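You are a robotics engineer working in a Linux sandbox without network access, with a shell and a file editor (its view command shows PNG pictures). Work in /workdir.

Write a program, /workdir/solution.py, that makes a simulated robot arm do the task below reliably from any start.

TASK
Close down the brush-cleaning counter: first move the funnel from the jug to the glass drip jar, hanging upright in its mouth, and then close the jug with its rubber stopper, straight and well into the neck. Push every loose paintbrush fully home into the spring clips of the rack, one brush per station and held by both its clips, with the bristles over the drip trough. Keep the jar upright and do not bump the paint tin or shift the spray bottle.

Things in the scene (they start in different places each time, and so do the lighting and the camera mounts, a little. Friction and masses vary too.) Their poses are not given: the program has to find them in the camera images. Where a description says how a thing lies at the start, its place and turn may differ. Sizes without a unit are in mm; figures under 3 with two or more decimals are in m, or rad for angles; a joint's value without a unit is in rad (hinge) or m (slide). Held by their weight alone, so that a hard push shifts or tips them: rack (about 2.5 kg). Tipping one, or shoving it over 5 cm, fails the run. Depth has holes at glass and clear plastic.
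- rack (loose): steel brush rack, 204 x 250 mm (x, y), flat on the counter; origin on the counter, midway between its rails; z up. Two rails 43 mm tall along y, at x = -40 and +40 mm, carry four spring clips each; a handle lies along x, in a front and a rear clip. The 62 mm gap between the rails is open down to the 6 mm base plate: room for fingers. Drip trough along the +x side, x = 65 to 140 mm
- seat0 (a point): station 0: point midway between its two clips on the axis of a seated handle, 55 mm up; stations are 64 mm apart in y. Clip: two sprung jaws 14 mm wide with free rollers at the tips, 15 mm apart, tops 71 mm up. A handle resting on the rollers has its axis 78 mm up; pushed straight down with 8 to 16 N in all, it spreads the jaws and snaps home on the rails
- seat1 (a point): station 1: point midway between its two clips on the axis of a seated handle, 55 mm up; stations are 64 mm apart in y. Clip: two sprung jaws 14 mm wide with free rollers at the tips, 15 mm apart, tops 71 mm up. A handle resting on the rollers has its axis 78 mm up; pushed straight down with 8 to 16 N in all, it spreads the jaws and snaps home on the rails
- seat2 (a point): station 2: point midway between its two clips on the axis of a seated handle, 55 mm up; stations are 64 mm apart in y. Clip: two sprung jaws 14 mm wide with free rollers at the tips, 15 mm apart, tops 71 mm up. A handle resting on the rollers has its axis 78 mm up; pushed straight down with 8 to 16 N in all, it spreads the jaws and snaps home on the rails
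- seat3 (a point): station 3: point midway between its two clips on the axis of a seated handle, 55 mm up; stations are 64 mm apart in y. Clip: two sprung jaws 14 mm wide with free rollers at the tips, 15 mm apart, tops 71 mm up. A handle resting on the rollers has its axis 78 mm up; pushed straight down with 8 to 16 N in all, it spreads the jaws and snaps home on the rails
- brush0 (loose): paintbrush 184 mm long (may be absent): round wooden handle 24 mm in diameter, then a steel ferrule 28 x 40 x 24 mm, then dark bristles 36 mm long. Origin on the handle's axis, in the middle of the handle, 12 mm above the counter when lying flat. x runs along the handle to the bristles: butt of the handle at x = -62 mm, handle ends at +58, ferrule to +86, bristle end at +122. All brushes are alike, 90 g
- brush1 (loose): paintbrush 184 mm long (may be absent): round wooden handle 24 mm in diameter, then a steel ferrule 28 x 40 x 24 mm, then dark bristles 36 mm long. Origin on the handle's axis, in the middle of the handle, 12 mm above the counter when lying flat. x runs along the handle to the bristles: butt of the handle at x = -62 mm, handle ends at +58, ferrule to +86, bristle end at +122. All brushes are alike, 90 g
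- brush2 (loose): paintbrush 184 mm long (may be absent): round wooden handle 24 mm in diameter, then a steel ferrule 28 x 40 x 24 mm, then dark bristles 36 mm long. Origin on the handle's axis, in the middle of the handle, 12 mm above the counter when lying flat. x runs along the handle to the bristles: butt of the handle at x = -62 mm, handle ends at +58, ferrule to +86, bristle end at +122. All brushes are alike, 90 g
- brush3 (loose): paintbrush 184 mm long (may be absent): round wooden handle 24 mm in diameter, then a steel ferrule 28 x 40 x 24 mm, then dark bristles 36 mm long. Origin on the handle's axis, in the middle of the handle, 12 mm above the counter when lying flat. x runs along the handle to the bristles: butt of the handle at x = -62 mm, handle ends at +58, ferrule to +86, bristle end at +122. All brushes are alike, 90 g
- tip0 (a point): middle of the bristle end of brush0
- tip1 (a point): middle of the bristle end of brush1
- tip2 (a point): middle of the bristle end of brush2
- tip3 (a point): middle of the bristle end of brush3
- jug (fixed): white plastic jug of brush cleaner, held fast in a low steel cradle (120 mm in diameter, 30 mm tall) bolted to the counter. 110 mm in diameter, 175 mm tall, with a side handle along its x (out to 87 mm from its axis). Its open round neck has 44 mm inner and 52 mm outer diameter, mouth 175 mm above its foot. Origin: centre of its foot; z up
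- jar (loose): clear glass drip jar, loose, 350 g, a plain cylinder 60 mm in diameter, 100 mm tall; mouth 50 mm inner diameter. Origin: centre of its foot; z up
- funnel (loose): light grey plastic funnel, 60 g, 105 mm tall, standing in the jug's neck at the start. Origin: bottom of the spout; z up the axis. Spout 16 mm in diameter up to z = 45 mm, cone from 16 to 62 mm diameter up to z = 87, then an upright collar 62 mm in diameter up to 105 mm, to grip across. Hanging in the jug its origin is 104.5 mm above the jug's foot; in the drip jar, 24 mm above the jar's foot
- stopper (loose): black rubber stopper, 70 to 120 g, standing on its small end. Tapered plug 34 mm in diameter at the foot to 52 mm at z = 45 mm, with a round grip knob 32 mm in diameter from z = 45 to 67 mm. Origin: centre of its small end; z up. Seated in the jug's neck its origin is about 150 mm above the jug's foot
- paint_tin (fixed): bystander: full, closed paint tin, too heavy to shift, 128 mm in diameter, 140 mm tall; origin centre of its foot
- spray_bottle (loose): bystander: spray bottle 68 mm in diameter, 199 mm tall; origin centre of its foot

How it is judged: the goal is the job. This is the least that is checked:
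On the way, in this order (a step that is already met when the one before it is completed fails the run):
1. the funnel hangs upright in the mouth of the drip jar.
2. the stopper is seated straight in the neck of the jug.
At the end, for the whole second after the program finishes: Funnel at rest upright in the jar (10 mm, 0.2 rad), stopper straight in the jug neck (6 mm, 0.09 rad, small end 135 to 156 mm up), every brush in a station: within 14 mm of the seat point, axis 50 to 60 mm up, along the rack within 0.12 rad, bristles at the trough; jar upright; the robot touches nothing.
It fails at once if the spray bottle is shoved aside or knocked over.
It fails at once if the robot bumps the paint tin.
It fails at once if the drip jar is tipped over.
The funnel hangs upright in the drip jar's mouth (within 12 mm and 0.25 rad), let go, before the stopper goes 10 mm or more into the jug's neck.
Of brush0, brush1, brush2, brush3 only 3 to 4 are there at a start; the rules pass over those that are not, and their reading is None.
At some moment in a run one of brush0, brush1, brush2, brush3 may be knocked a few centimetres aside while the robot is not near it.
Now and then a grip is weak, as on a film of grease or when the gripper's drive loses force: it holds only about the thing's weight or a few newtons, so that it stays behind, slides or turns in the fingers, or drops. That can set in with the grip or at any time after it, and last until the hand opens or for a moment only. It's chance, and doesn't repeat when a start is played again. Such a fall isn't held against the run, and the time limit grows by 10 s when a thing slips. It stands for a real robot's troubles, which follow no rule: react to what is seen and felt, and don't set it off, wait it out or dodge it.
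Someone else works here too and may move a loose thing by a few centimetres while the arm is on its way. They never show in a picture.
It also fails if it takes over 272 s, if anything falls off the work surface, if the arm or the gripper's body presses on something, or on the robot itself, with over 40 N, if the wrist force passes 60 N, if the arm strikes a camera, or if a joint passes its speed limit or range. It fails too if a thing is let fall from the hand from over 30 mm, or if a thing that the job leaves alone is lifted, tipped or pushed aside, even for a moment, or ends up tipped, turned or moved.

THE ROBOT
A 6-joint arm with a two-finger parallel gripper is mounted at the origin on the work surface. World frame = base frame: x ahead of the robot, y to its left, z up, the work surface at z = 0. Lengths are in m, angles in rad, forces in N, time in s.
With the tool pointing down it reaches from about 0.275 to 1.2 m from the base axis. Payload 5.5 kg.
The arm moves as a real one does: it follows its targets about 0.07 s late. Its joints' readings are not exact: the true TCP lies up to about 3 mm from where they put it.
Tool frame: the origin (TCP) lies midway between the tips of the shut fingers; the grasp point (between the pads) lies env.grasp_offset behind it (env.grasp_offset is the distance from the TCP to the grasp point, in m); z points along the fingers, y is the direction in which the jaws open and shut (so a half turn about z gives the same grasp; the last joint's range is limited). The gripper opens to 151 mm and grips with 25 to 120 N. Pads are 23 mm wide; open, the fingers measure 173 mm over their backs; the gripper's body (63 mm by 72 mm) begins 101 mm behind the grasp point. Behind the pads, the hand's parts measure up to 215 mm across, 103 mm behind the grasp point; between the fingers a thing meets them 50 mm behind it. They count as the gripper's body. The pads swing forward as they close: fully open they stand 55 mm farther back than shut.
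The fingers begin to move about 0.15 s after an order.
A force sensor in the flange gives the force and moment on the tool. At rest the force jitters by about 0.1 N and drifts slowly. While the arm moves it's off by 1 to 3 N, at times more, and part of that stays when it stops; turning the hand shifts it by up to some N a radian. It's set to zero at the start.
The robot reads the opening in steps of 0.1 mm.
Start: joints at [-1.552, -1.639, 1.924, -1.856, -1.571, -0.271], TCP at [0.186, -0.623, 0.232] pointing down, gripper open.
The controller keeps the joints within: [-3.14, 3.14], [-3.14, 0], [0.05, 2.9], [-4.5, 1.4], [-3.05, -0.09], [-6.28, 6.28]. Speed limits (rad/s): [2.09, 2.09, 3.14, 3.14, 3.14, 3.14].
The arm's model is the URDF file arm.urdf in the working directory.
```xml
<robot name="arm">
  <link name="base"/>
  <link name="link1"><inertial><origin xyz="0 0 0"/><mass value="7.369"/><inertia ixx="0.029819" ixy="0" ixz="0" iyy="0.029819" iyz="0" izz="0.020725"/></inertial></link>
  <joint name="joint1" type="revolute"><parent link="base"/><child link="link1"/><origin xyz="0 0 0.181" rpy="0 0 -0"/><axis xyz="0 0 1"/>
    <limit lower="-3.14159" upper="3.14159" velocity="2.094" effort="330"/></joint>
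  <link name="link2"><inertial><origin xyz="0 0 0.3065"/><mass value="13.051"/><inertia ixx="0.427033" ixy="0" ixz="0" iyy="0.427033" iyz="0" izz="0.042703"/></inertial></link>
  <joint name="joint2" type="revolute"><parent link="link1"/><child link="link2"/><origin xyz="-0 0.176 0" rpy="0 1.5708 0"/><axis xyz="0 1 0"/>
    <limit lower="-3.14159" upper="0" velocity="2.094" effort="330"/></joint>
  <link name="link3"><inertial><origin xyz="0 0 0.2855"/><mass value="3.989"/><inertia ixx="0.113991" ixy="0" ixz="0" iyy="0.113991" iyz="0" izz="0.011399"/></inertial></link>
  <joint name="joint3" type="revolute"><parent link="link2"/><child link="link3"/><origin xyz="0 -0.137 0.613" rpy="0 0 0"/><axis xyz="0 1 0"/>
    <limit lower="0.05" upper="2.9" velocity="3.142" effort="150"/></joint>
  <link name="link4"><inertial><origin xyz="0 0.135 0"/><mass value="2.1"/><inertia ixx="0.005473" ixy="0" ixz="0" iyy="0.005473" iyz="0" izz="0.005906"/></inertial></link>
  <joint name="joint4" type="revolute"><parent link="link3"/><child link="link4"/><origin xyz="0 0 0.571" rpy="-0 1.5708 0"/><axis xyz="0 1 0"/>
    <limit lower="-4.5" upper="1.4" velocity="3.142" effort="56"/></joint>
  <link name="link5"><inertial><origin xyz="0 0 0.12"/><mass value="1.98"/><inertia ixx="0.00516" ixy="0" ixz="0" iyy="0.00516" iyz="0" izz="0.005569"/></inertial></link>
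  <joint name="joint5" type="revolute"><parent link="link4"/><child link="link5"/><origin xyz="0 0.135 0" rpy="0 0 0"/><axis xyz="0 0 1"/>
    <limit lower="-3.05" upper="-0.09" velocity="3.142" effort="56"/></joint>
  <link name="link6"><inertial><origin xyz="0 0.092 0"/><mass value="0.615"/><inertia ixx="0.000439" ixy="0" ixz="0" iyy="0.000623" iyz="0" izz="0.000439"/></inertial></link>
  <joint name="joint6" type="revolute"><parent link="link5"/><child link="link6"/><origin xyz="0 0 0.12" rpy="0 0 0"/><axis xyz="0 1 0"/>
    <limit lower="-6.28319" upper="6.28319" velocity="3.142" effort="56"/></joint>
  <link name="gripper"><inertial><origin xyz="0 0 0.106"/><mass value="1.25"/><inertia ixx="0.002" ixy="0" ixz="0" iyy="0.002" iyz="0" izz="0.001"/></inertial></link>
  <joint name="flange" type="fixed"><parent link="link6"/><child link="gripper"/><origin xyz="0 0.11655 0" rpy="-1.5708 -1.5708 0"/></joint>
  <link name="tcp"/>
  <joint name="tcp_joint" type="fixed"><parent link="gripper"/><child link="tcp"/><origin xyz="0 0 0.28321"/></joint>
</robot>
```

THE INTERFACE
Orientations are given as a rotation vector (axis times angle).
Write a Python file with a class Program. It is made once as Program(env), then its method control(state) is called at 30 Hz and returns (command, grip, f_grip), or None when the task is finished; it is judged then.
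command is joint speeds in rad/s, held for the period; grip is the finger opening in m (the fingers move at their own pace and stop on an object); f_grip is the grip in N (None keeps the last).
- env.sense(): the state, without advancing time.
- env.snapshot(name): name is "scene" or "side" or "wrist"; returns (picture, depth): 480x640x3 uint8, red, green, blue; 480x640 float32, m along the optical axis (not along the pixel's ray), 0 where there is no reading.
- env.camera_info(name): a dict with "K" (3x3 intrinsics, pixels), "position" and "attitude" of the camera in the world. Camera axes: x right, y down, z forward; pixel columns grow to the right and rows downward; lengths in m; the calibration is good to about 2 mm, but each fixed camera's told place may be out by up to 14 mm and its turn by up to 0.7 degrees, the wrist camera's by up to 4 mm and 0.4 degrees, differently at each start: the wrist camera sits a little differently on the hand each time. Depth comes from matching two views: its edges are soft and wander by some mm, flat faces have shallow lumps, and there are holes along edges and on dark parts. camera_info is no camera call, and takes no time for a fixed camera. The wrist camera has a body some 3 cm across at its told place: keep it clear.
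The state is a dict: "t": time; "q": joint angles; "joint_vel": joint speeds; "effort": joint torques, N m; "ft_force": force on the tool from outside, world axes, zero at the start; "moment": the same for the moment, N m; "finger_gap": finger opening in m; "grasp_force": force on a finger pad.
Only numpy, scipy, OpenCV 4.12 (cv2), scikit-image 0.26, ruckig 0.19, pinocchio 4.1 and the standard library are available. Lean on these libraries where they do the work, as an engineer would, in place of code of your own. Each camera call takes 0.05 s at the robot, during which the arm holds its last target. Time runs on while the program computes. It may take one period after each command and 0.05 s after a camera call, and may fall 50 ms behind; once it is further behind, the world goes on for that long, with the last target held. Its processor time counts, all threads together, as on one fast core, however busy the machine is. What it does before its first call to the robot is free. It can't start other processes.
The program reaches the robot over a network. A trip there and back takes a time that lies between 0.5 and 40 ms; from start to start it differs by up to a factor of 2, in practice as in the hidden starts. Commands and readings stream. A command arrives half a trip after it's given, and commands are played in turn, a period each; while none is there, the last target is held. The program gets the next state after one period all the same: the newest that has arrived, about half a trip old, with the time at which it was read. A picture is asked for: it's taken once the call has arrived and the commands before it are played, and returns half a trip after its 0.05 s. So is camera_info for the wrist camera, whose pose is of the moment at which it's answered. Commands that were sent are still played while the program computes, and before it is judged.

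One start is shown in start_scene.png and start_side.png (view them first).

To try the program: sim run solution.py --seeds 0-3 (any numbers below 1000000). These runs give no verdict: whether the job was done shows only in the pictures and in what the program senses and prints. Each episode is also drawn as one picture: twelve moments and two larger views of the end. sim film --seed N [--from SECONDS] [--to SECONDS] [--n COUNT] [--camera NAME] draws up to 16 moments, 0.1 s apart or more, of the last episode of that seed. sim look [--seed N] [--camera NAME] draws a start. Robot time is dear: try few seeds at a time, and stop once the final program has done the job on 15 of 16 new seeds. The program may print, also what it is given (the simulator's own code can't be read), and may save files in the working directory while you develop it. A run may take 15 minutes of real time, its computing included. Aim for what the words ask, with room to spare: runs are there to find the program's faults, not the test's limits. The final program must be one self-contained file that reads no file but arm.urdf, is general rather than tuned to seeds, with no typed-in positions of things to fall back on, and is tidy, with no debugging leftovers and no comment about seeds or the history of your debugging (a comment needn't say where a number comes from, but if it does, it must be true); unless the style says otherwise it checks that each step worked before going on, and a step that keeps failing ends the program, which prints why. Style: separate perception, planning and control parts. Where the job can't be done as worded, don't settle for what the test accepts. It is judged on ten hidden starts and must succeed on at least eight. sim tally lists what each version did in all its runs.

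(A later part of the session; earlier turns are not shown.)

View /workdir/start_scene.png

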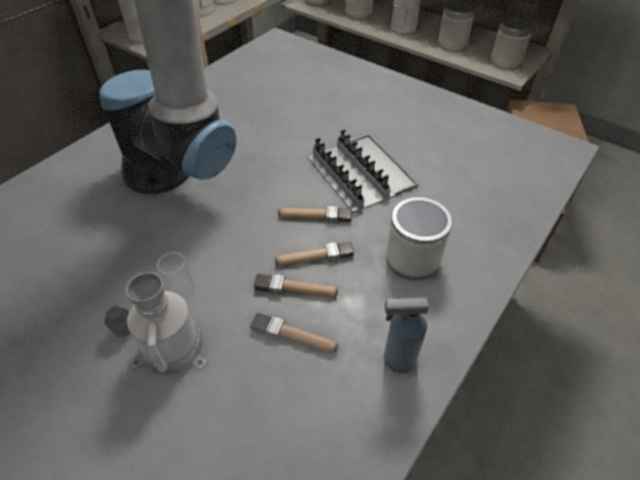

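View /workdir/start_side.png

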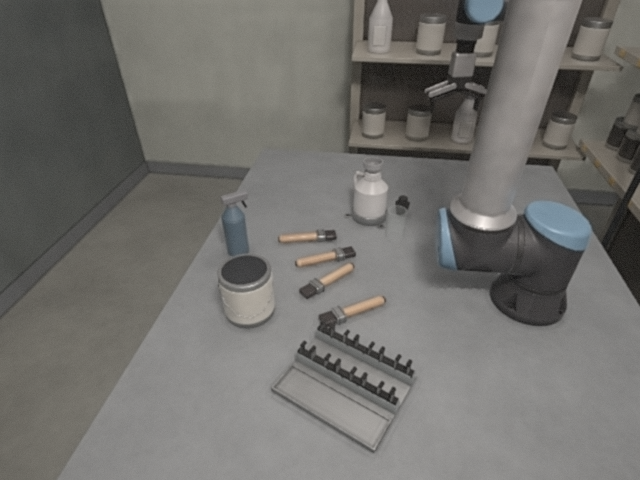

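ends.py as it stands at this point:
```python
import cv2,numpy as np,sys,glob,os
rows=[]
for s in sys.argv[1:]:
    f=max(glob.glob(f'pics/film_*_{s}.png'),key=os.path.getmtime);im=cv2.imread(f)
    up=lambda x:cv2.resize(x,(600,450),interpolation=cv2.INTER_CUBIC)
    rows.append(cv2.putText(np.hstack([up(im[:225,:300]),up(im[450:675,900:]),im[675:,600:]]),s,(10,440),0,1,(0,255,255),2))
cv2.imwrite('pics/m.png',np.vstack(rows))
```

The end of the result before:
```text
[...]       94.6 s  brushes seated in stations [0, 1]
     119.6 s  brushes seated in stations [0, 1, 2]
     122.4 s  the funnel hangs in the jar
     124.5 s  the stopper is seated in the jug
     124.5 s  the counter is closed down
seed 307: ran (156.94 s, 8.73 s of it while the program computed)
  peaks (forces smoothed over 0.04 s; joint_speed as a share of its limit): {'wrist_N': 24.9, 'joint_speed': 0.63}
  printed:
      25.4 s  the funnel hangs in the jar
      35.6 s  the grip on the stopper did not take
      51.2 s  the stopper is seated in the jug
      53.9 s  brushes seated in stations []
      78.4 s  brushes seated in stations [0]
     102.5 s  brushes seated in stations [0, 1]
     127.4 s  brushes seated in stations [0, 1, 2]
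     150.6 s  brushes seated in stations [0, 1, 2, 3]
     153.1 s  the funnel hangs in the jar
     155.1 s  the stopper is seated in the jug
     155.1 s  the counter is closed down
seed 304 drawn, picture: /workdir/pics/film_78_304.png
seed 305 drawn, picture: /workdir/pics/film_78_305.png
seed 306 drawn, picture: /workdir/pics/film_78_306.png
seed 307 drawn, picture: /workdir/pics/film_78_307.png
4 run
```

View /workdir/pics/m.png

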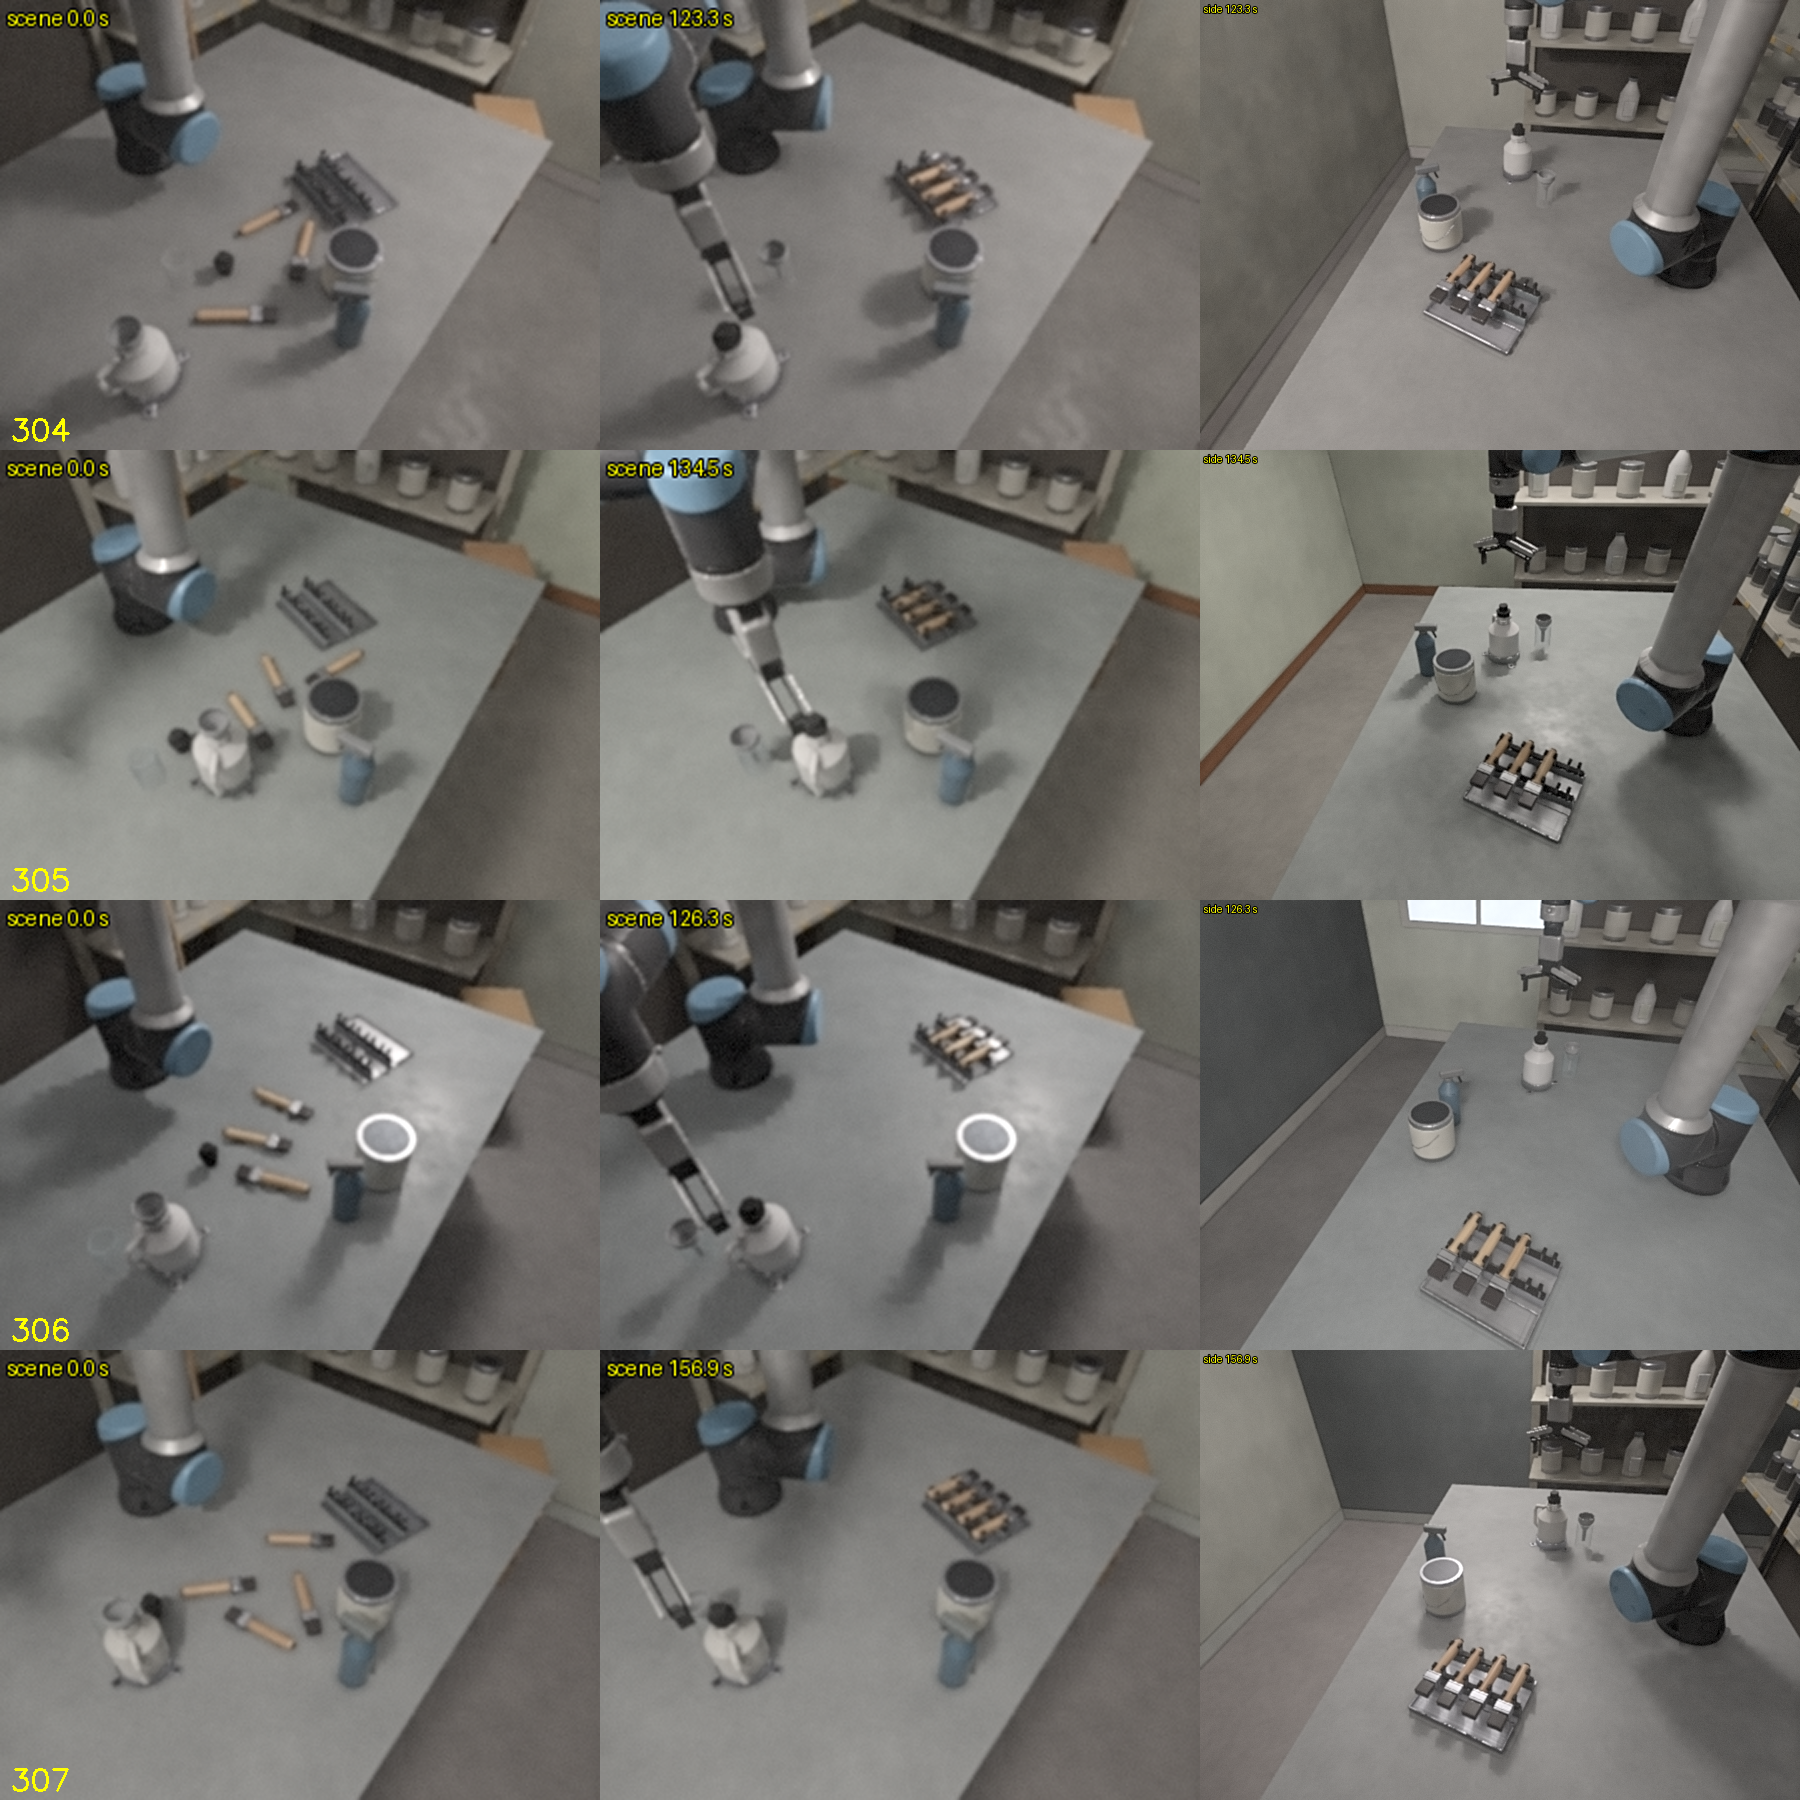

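```bash
cd /workdir && sim run solution.py --seeds 308-311 | tee v308.txt && python3 ends.py 308 309 310 311
```

View /workdir/pics/m.png

```text
seed 308: ran (179.29 s, 9.36 s of it while the program computed)
  peaks (forces smoothed over 0.04 s; joint_speed as a share of its limit): {'wrist_N': 25.22, 'joint_speed': 0.63}; upsets: ['jar was moved 21 mm at 15.4 s', 'brush1 knocked at 47.5 s']
  printed:
      26.5 s  the funnel hangs in the jar
      45.5 s  the stopper is seated in the jug
      48.0 s  brushes seated in stations []
      57.4 s  laying the brush down to grip it afresh
      69.9 s  brushes seated in stations []
      92.3 s  brushes seated in stations [0]
     103.8 s  the grip on the brush did not take
     123.2 s  brushes seated in stations [0, 1]
     147.2 s  brushes seated in stations [0, 1, 2]
     172.9 s  brushes seated in stations [0, 1, 2, 3]
     175.3 s  the funnel hangs in the jar
     177.5 s  the stopper is seated in the jug
     177.5 s  the counter is closed down
seed 309: ran (134.94 s, 8.58 s of it while the program computed)
  peaks (forces smoothed over 0.04 s; joint_speed as a share of its limit): {'wrist_N': 25.08, 'joint_speed': 0.63}; upsets: ['brush0 knocked at 37.4 s']
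  printed:
      25.1 s  the funnel hangs in the jar
      44.6 s  the stopper is seated in the jug
      47.4 s  brushes seated in stations []
      57.2 s  the grip on the brush did not take
      62.1 s  the grip on the brush did not take
      80.3 s  brushes seated in stations [0]
     105.2 s  brushes seated in stations [0, 1]
     128.2 s  brushes seated in stations [0, 1, 2]
     131.0 s  the funnel hangs in the jar
     133.1 s  the stopper is seated in the jug
     133.1 s  the counter is closed down
seed 310: ran (125.63 s, 7.18 s of it while the program computed)
  peaks (forces smoothed over 0.04 s; joint_speed as a share of its limit): {'wrist_N': 25.18, 'joint_speed': 0.63}
  printed:
      25.0 s  the funnel hangs in the jar
      44.0 s  the stopper is seated in the jug
      46.7 s  brushes seated in stations []
      70.4 s  brushes seated in stations [0]
      93.3 s  brushes seated in stations [0, 1]
     118.8 s  brushes seated in stations [0, 1, 2]
     121.7 s  the funnel hangs in the jar
     123.9 s  the stopper is seated in the jug
     123.9 s  the counter is closed down
seed 311: ran (125.22 s, 6.48 s of it while the program computed)
  peaks (forces smoothed over 0.04 s; joint_speed as a share of its limit): {'wrist_N': 25.04, 'joint_speed': 0.63}; upsets: ['brush1 knocked at 33.9 s']
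  printed:
      25.0 s  the funnel hangs in the jar
      43.9 s  the stopper is seated in the jug
      46.3 s  brushes seated in stations []
      70.2 s  brushes seated in stations [0]
      94.6 s  brushes seated in stations [0, 1]
     118.3 s  brushes seated in stations [0, 1, 2]
     121.2 s  the funnel hangs in the jar
     123.5 s  the stopper is seated in the jug
     123.5 s  the counter is closed down
seed 308 drawn, picture: /workdir/pics/film_82_308.png
seed 309 drawn, picture: /workdir/pics/film_82_309.png
seed 310 drawn, picture: /workdir/pics/film_82_310.png
seed 311 drawn, picture: /workdir/pics/film_82_311.png
4 run
```

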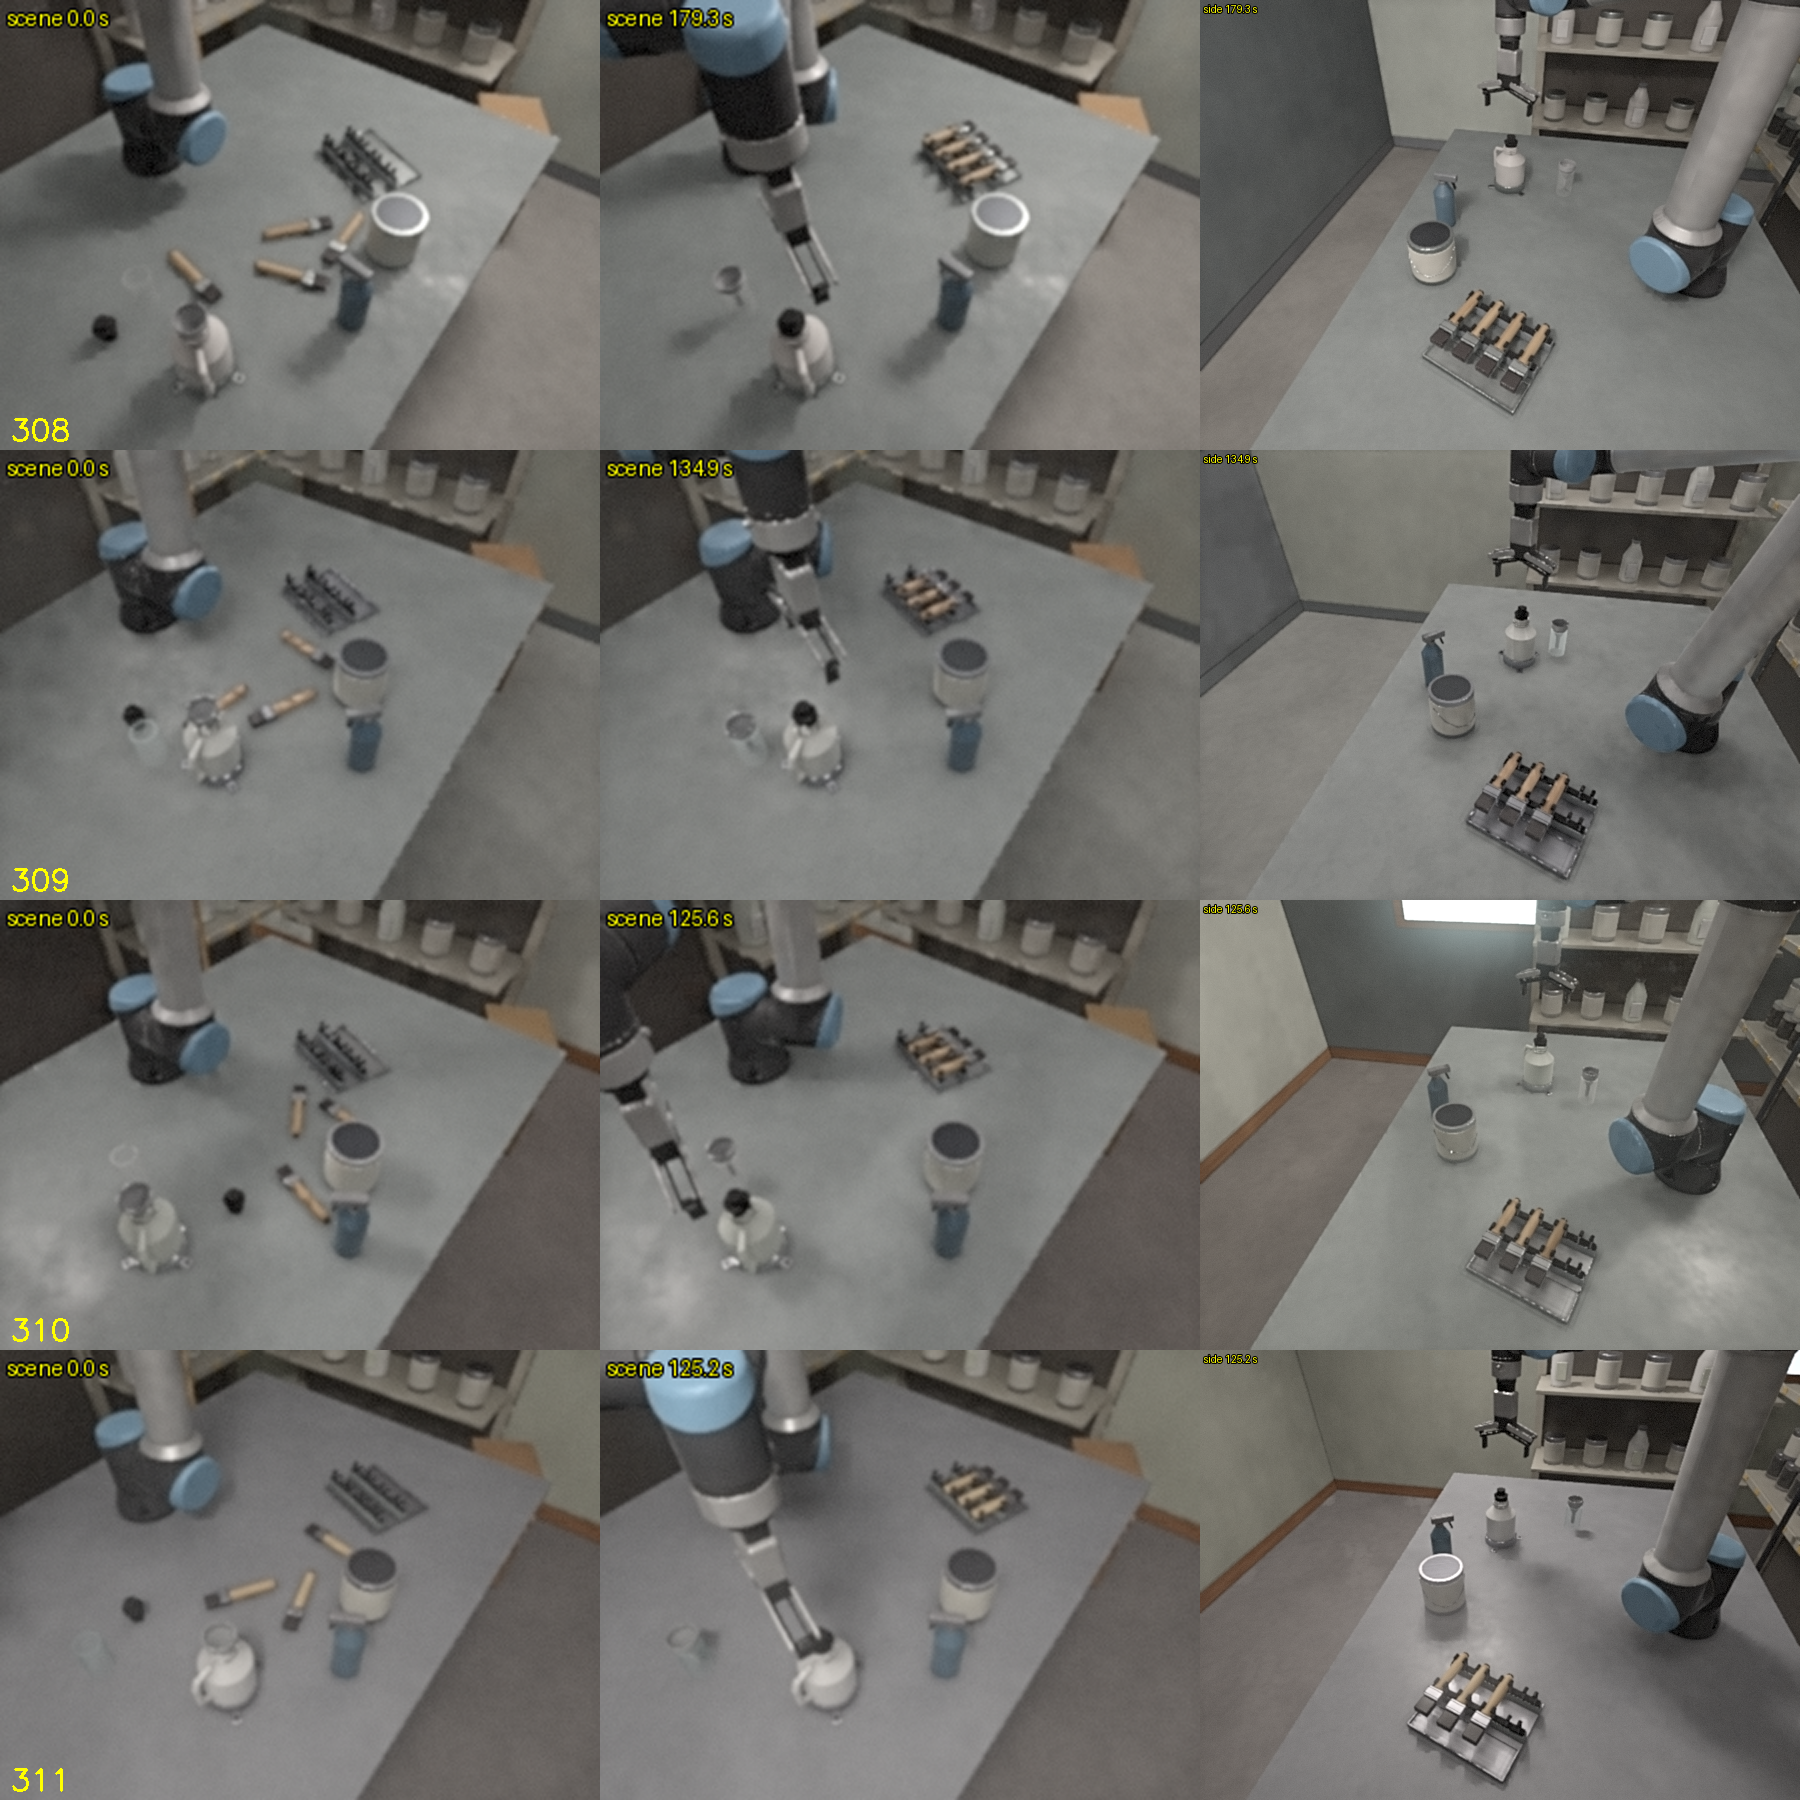

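```bash
cd /workdir && sim run solution.py --seeds 312-315 | tee v312.txt && python3 ends.py 312 313 314 315; sim tally | tail -25; md5sum solution.py; grep -n -i "seed\|debug\|open(" solution.py
```

View /workdir/pics/m.png

```text
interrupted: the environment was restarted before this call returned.
```

```text
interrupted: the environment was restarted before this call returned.
```

Call bash:
```json
{"restart": true}
```

```bash
cd /workdir; md5sum solution.py; cat v312.txt; ls -lt pics | head -6; pgrep -af "sim " | head; timeout 60 sim tally | tail -14; grep -n -i "seed\|debug\|open(" solution.py
```

```text
16b3c37100a10a666ec7c920eef2b454  solution.py
total 114408
-rw-r--r-- 1 agent agent 4110667 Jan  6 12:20 m.png
-rw-r--r-- 1 agent agent 1665041 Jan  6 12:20 film_82_311.png
-rw-r--r-- 1 agent agent 1686625 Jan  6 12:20 film_82_310.png
-rw-r--r-- 1 agent agent 1641722 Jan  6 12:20 film_82_309.png
-rw-r--r-- 1 agent agent 1700519 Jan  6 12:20 film_82_308.png
versions 1-3: 6 runs
version 4, dev.py: 1 runs, on seeds 1; peak wrist force 28 N, highest fall 1 mm, largest shift of a thing to be left alone 0 mm
version 5, d2.py: 1 runs, on seeds 1; peak wrist force 28 N, highest fall 0 mm, largest shift of a thing to be left alone 0 mm
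version 6, dev.py: 2 runs, on seeds 1-2; peak wrist force 24 N, highest fall 1 mm, largest shift of a thing to be left alone 0 mm
version 7, dev.py: 2 runs, on seeds 2-3; peak wrist force 24 N, highest fall 0 mm, largest shift of a thing to be left alone 0 mm
version 8, dev.py: 4 runs, on seeds 10-13; peak wrist force 26 N, highest fall 21 mm, largest shift of a thing to be left alone 0 mm
version 9, d2.py: 3 runs, on seeds 20-22; peak wrist force 15 N, highest fall 835 mm, largest shift of a thing to be left alone 0 mm
version 10, d2.py: 4 runs, on seeds 20-23; peak wrist force 20 N, highest fall 534 mm, largest shift of a thing to be left alone 0 mm
version 11, d2.py: 3 runs, on seeds 24-26; peak wrist force 28 N, highest fall 2 mm, largest shift of a thing to be left alone 0 mm
version 12, d2.py: 3 runs, on seeds 24-26; peak wrist force 25 N, highest fall 76 mm, largest shift of a thing to be left alone 0 mm
version 13, solution.py: 16 runs, on seeds 100-115; peak wrist force 26 N, highest fall 69 mm, largest shift of a thing to be left alone 0 mm
version 14, probe.py: 22 runs, on seeds 112,114,200-219; peak wrist force 0 N, highest fall 0 mm, largest shift of a thing to be left alone 0 mm
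version 15, solution.py as it stands: 19 runs, on seeds 112,114,206,300-315; peak wrist force 26 N, highest fall 1 mm, largest shift of a thing to be left alone 0 mm
748:        seed = np.array([np.arctan2(y, x) - .35, -1.5, 1.8, -np.pi / 2 - .3, -np.pi / 2, 0])
749:        seed[5] = pin.log3(self.pose(seed).rotation.T @ goal.rotation)[2]
750:        solution = self.follow(goal, seed)
```

```bash
cd /workdir && timeout 780 sim run solution.py --seeds 312-315 > v312.txt 2>&1; cat v312.txt; python3 ends.py 312 313 314 315 && cp pics/m.png pics/last.png; timeout 20 sim tally | tail -1
```

View /workdir/pics/last.png

```text
seed 312: ran (122.81 s, 7.06 s of it while the program computed)
  peaks (forces smoothed over 0.04 s; joint_speed as a share of its limit): {'wrist_N': 25.2, 'joint_speed': 0.63}; upsets: ['jar was moved 31 mm at 17.2 s', 'brush1 knocked at 20.0 s']
  printed:
      26.1 s  the funnel hangs in the jar
      45.4 s  the stopper is seated in the jug
      47.8 s  brushes seated in stations []
      70.8 s  brushes seated in stations [0]
      93.4 s  brushes seated in stations [0, 1]
     116.0 s  brushes seated in stations [0, 1, 2]
     118.7 s  the funnel hangs in the jar
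     121.0 s  the stopper is seated in the jug
     121.0 s  the counter is closed down
seed 313: ran (165.67 s, 9.3 s of it while the program computed)
  peaks (forces smoothed over 0.04 s; joint_speed as a share of its limit): {'wrist_N': 24.92, 'joint_speed': 0.63}; upsets: ['jar was moved 16 mm at 8.3 s', 'brush3 knocked at 51.1 s']
  printed:
      26.4 s  the funnel hangs in the jar
      45.4 s  the stopper is seated in the jug
      47.8 s  brushes seated in stations []
      59.4 s  the grip on the brush did not take
      80.2 s  brushes seated in stations [0]
      91.0 s  the grip on the brush did not take
     111.1 s  brushes seated in stations [0, 1]
     135.4 s  brushes seated in stations [0, 1, 2]
     159.6 s  brushes seated in stations [0, 1, 2, 3]
     161.8 s  the funnel hangs in the jar
     163.8 s  the stopper is seated in the jug
     163.8 s  the counter is closed down
seed 314: ran (145.89 s, 7.88 s of it while the program computed)
  peaks (forces smoothed over 0.04 s; joint_speed as a share of its limit): {'wrist_N': 25.74, 'joint_speed': 0.63}; upsets: ['jar was moved 18 mm at 15.3 s', 'brush1 knocked at 35.2 s']
  printed:
      26.3 s  the funnel hangs in the jar
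      45.6 s  the stopper is seated in the jug
      48.0 s  brushes seated in stations []
      57.6 s  laying the brush down to grip it afresh
      68.7 s  brushes seated in stations []
      92.2 s  brushes seated in stations [0]
     115.5 s  brushes seated in stations [0, 1]
     139.9 s  brushes seated in stations [0, 1, 2]
     142.1 s  the funnel hangs in the jar
     144.1 s  the stopper is seated in the jug
     144.1 s  the counter is closed down
seed 315: ran (148.37 s, 9.13 s of it while the program computed)
  peaks (forces smoothed over 0.04 s; joint_speed as a share of its limit): {'wrist_N': 24.66, 'joint_speed': 0.63}; upsets: ['brush2 knocked at 56.8 s']
  printed:
      24.9 s  the funnel hangs in the jar
      43.6 s  the stopper is seated in the jug
      46.3 s  brushes seated in stations []
      70.1 s  brushes seated in stations [0]
      94.6 s  brushes seated in stations [0, 1]
     118.7 s  brushes seated in stations [0, 1, 2]
     142.5 s  brushes seated in stations [0, 1, 2, 3]
     144.6 s  the funnel hangs in the jar
     146.6 s  the stopper is seated in the jug
     146.6 s  the counter is closed down
seed 312 drawn, picture: /workdir/pics/film_90_312.png
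seed 313 drawn, picture: /workdir/pics/film_90_313.png
seed 314 drawn, picture: /workdir/pics/film_90_314.png
seed 315 drawn, picture: /workdir/pics/film_90_315.png
4 run
version 15, solution.py as it stands: 23 runs, on seeds 112,114,206,300-315; peak wrist force 26 N, highest fall 1 mm, largest shift of a thing to be left alone 0 mm
```

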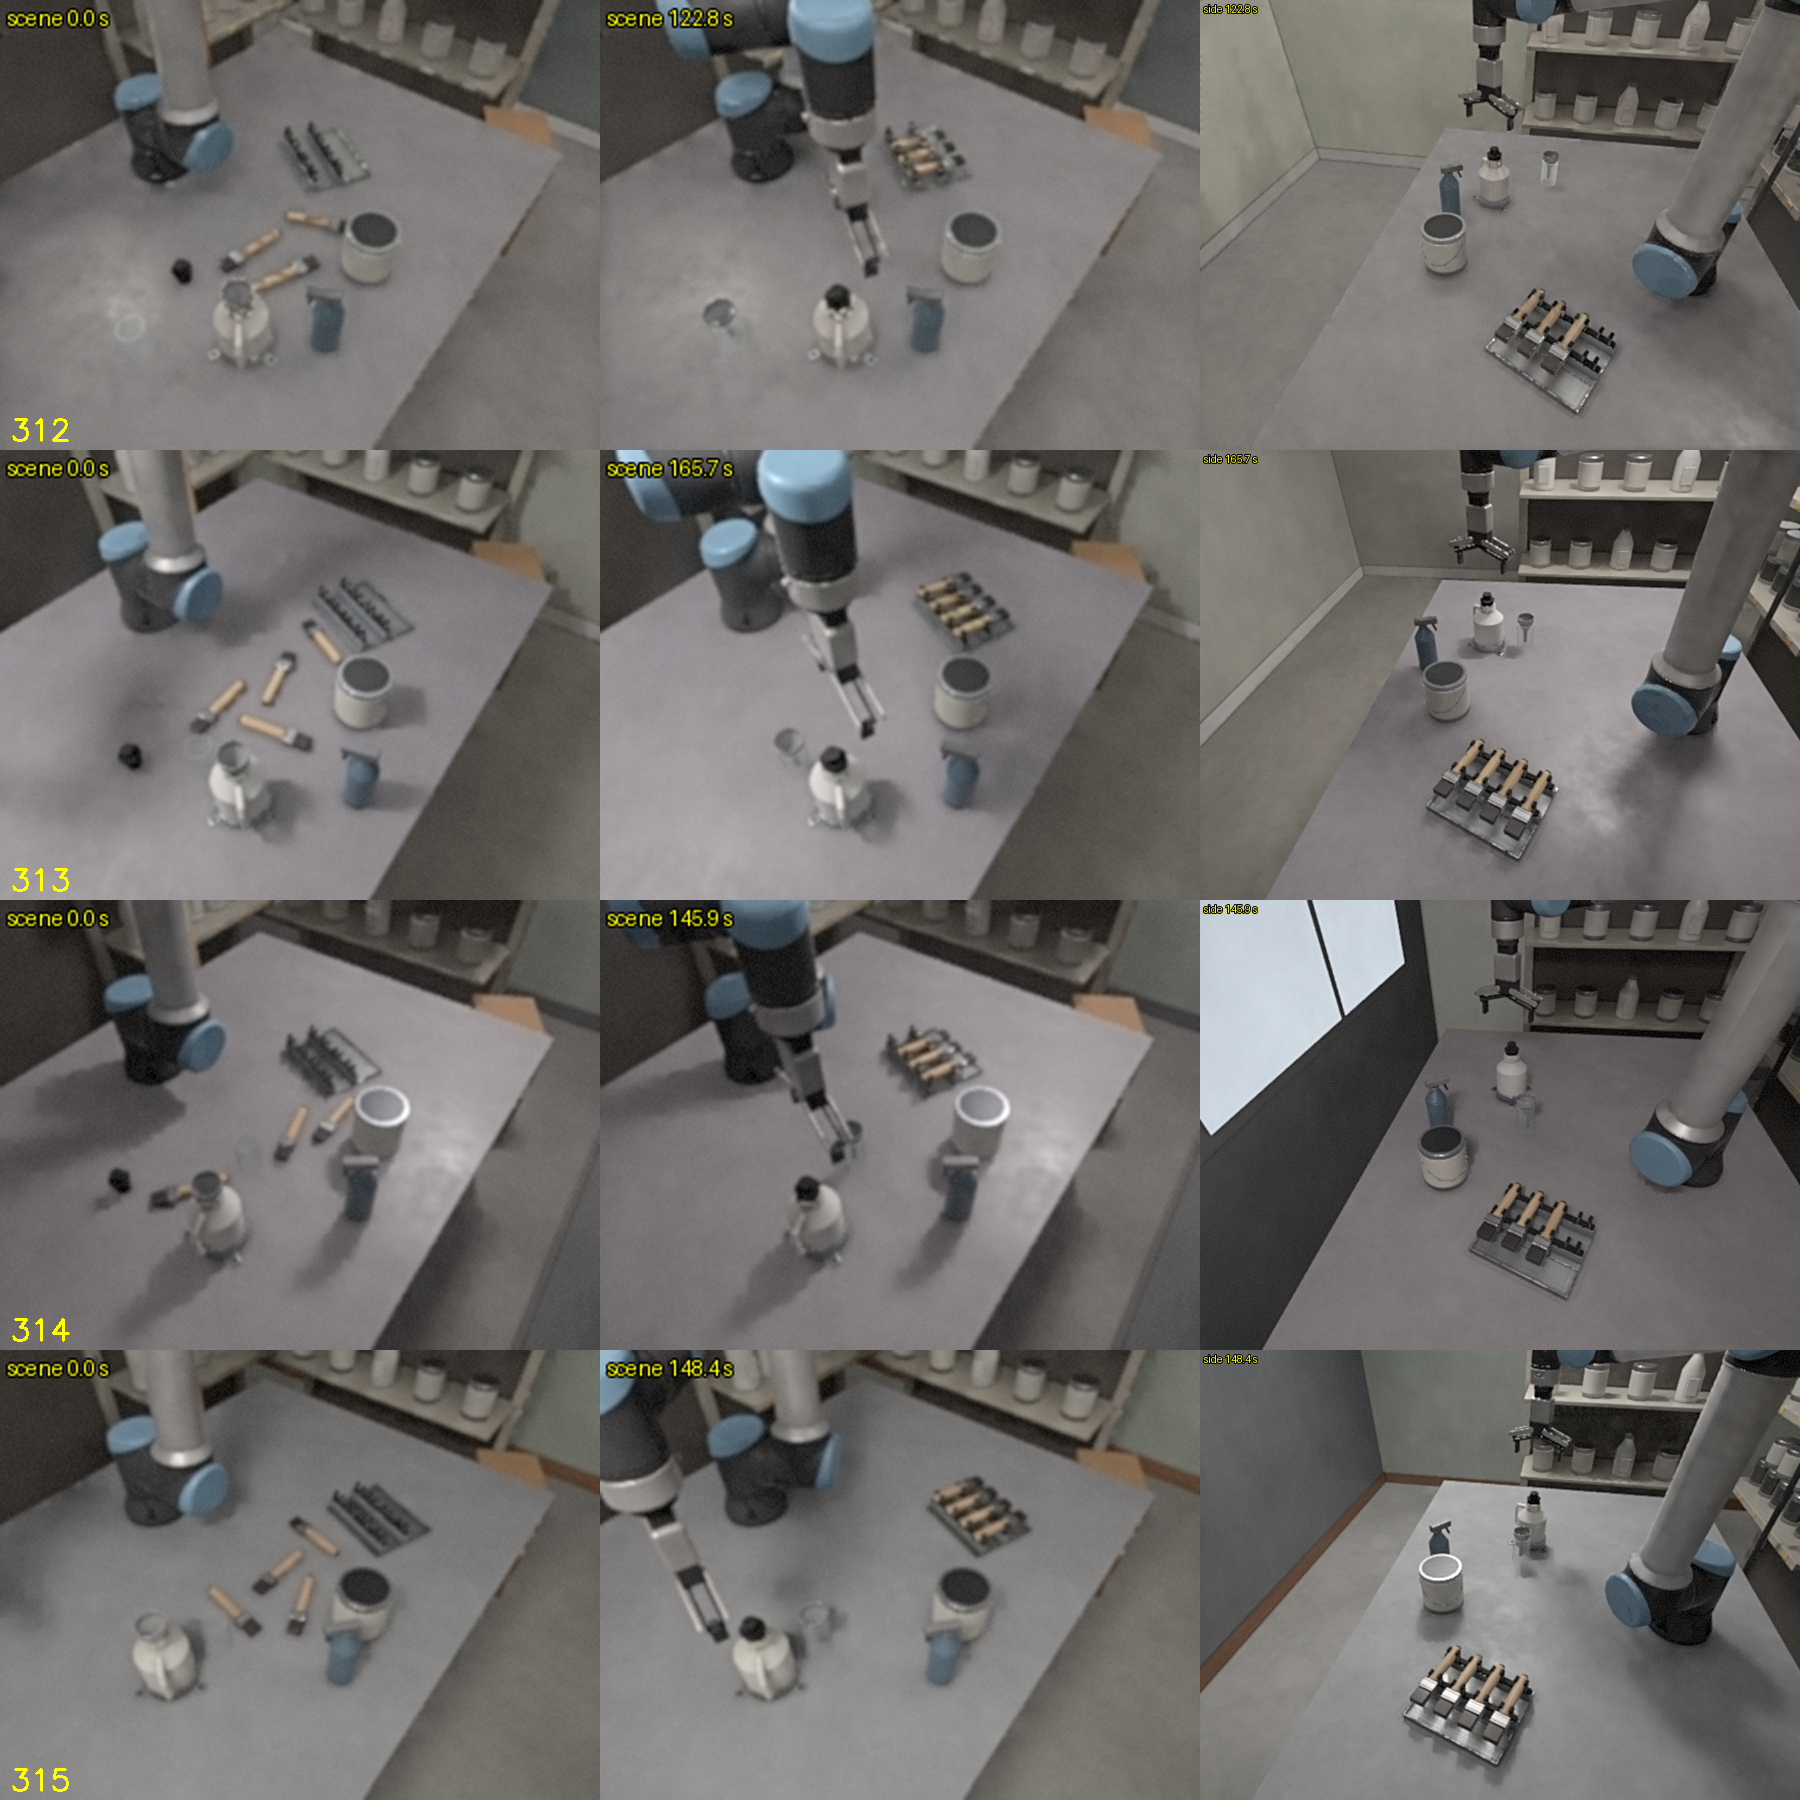

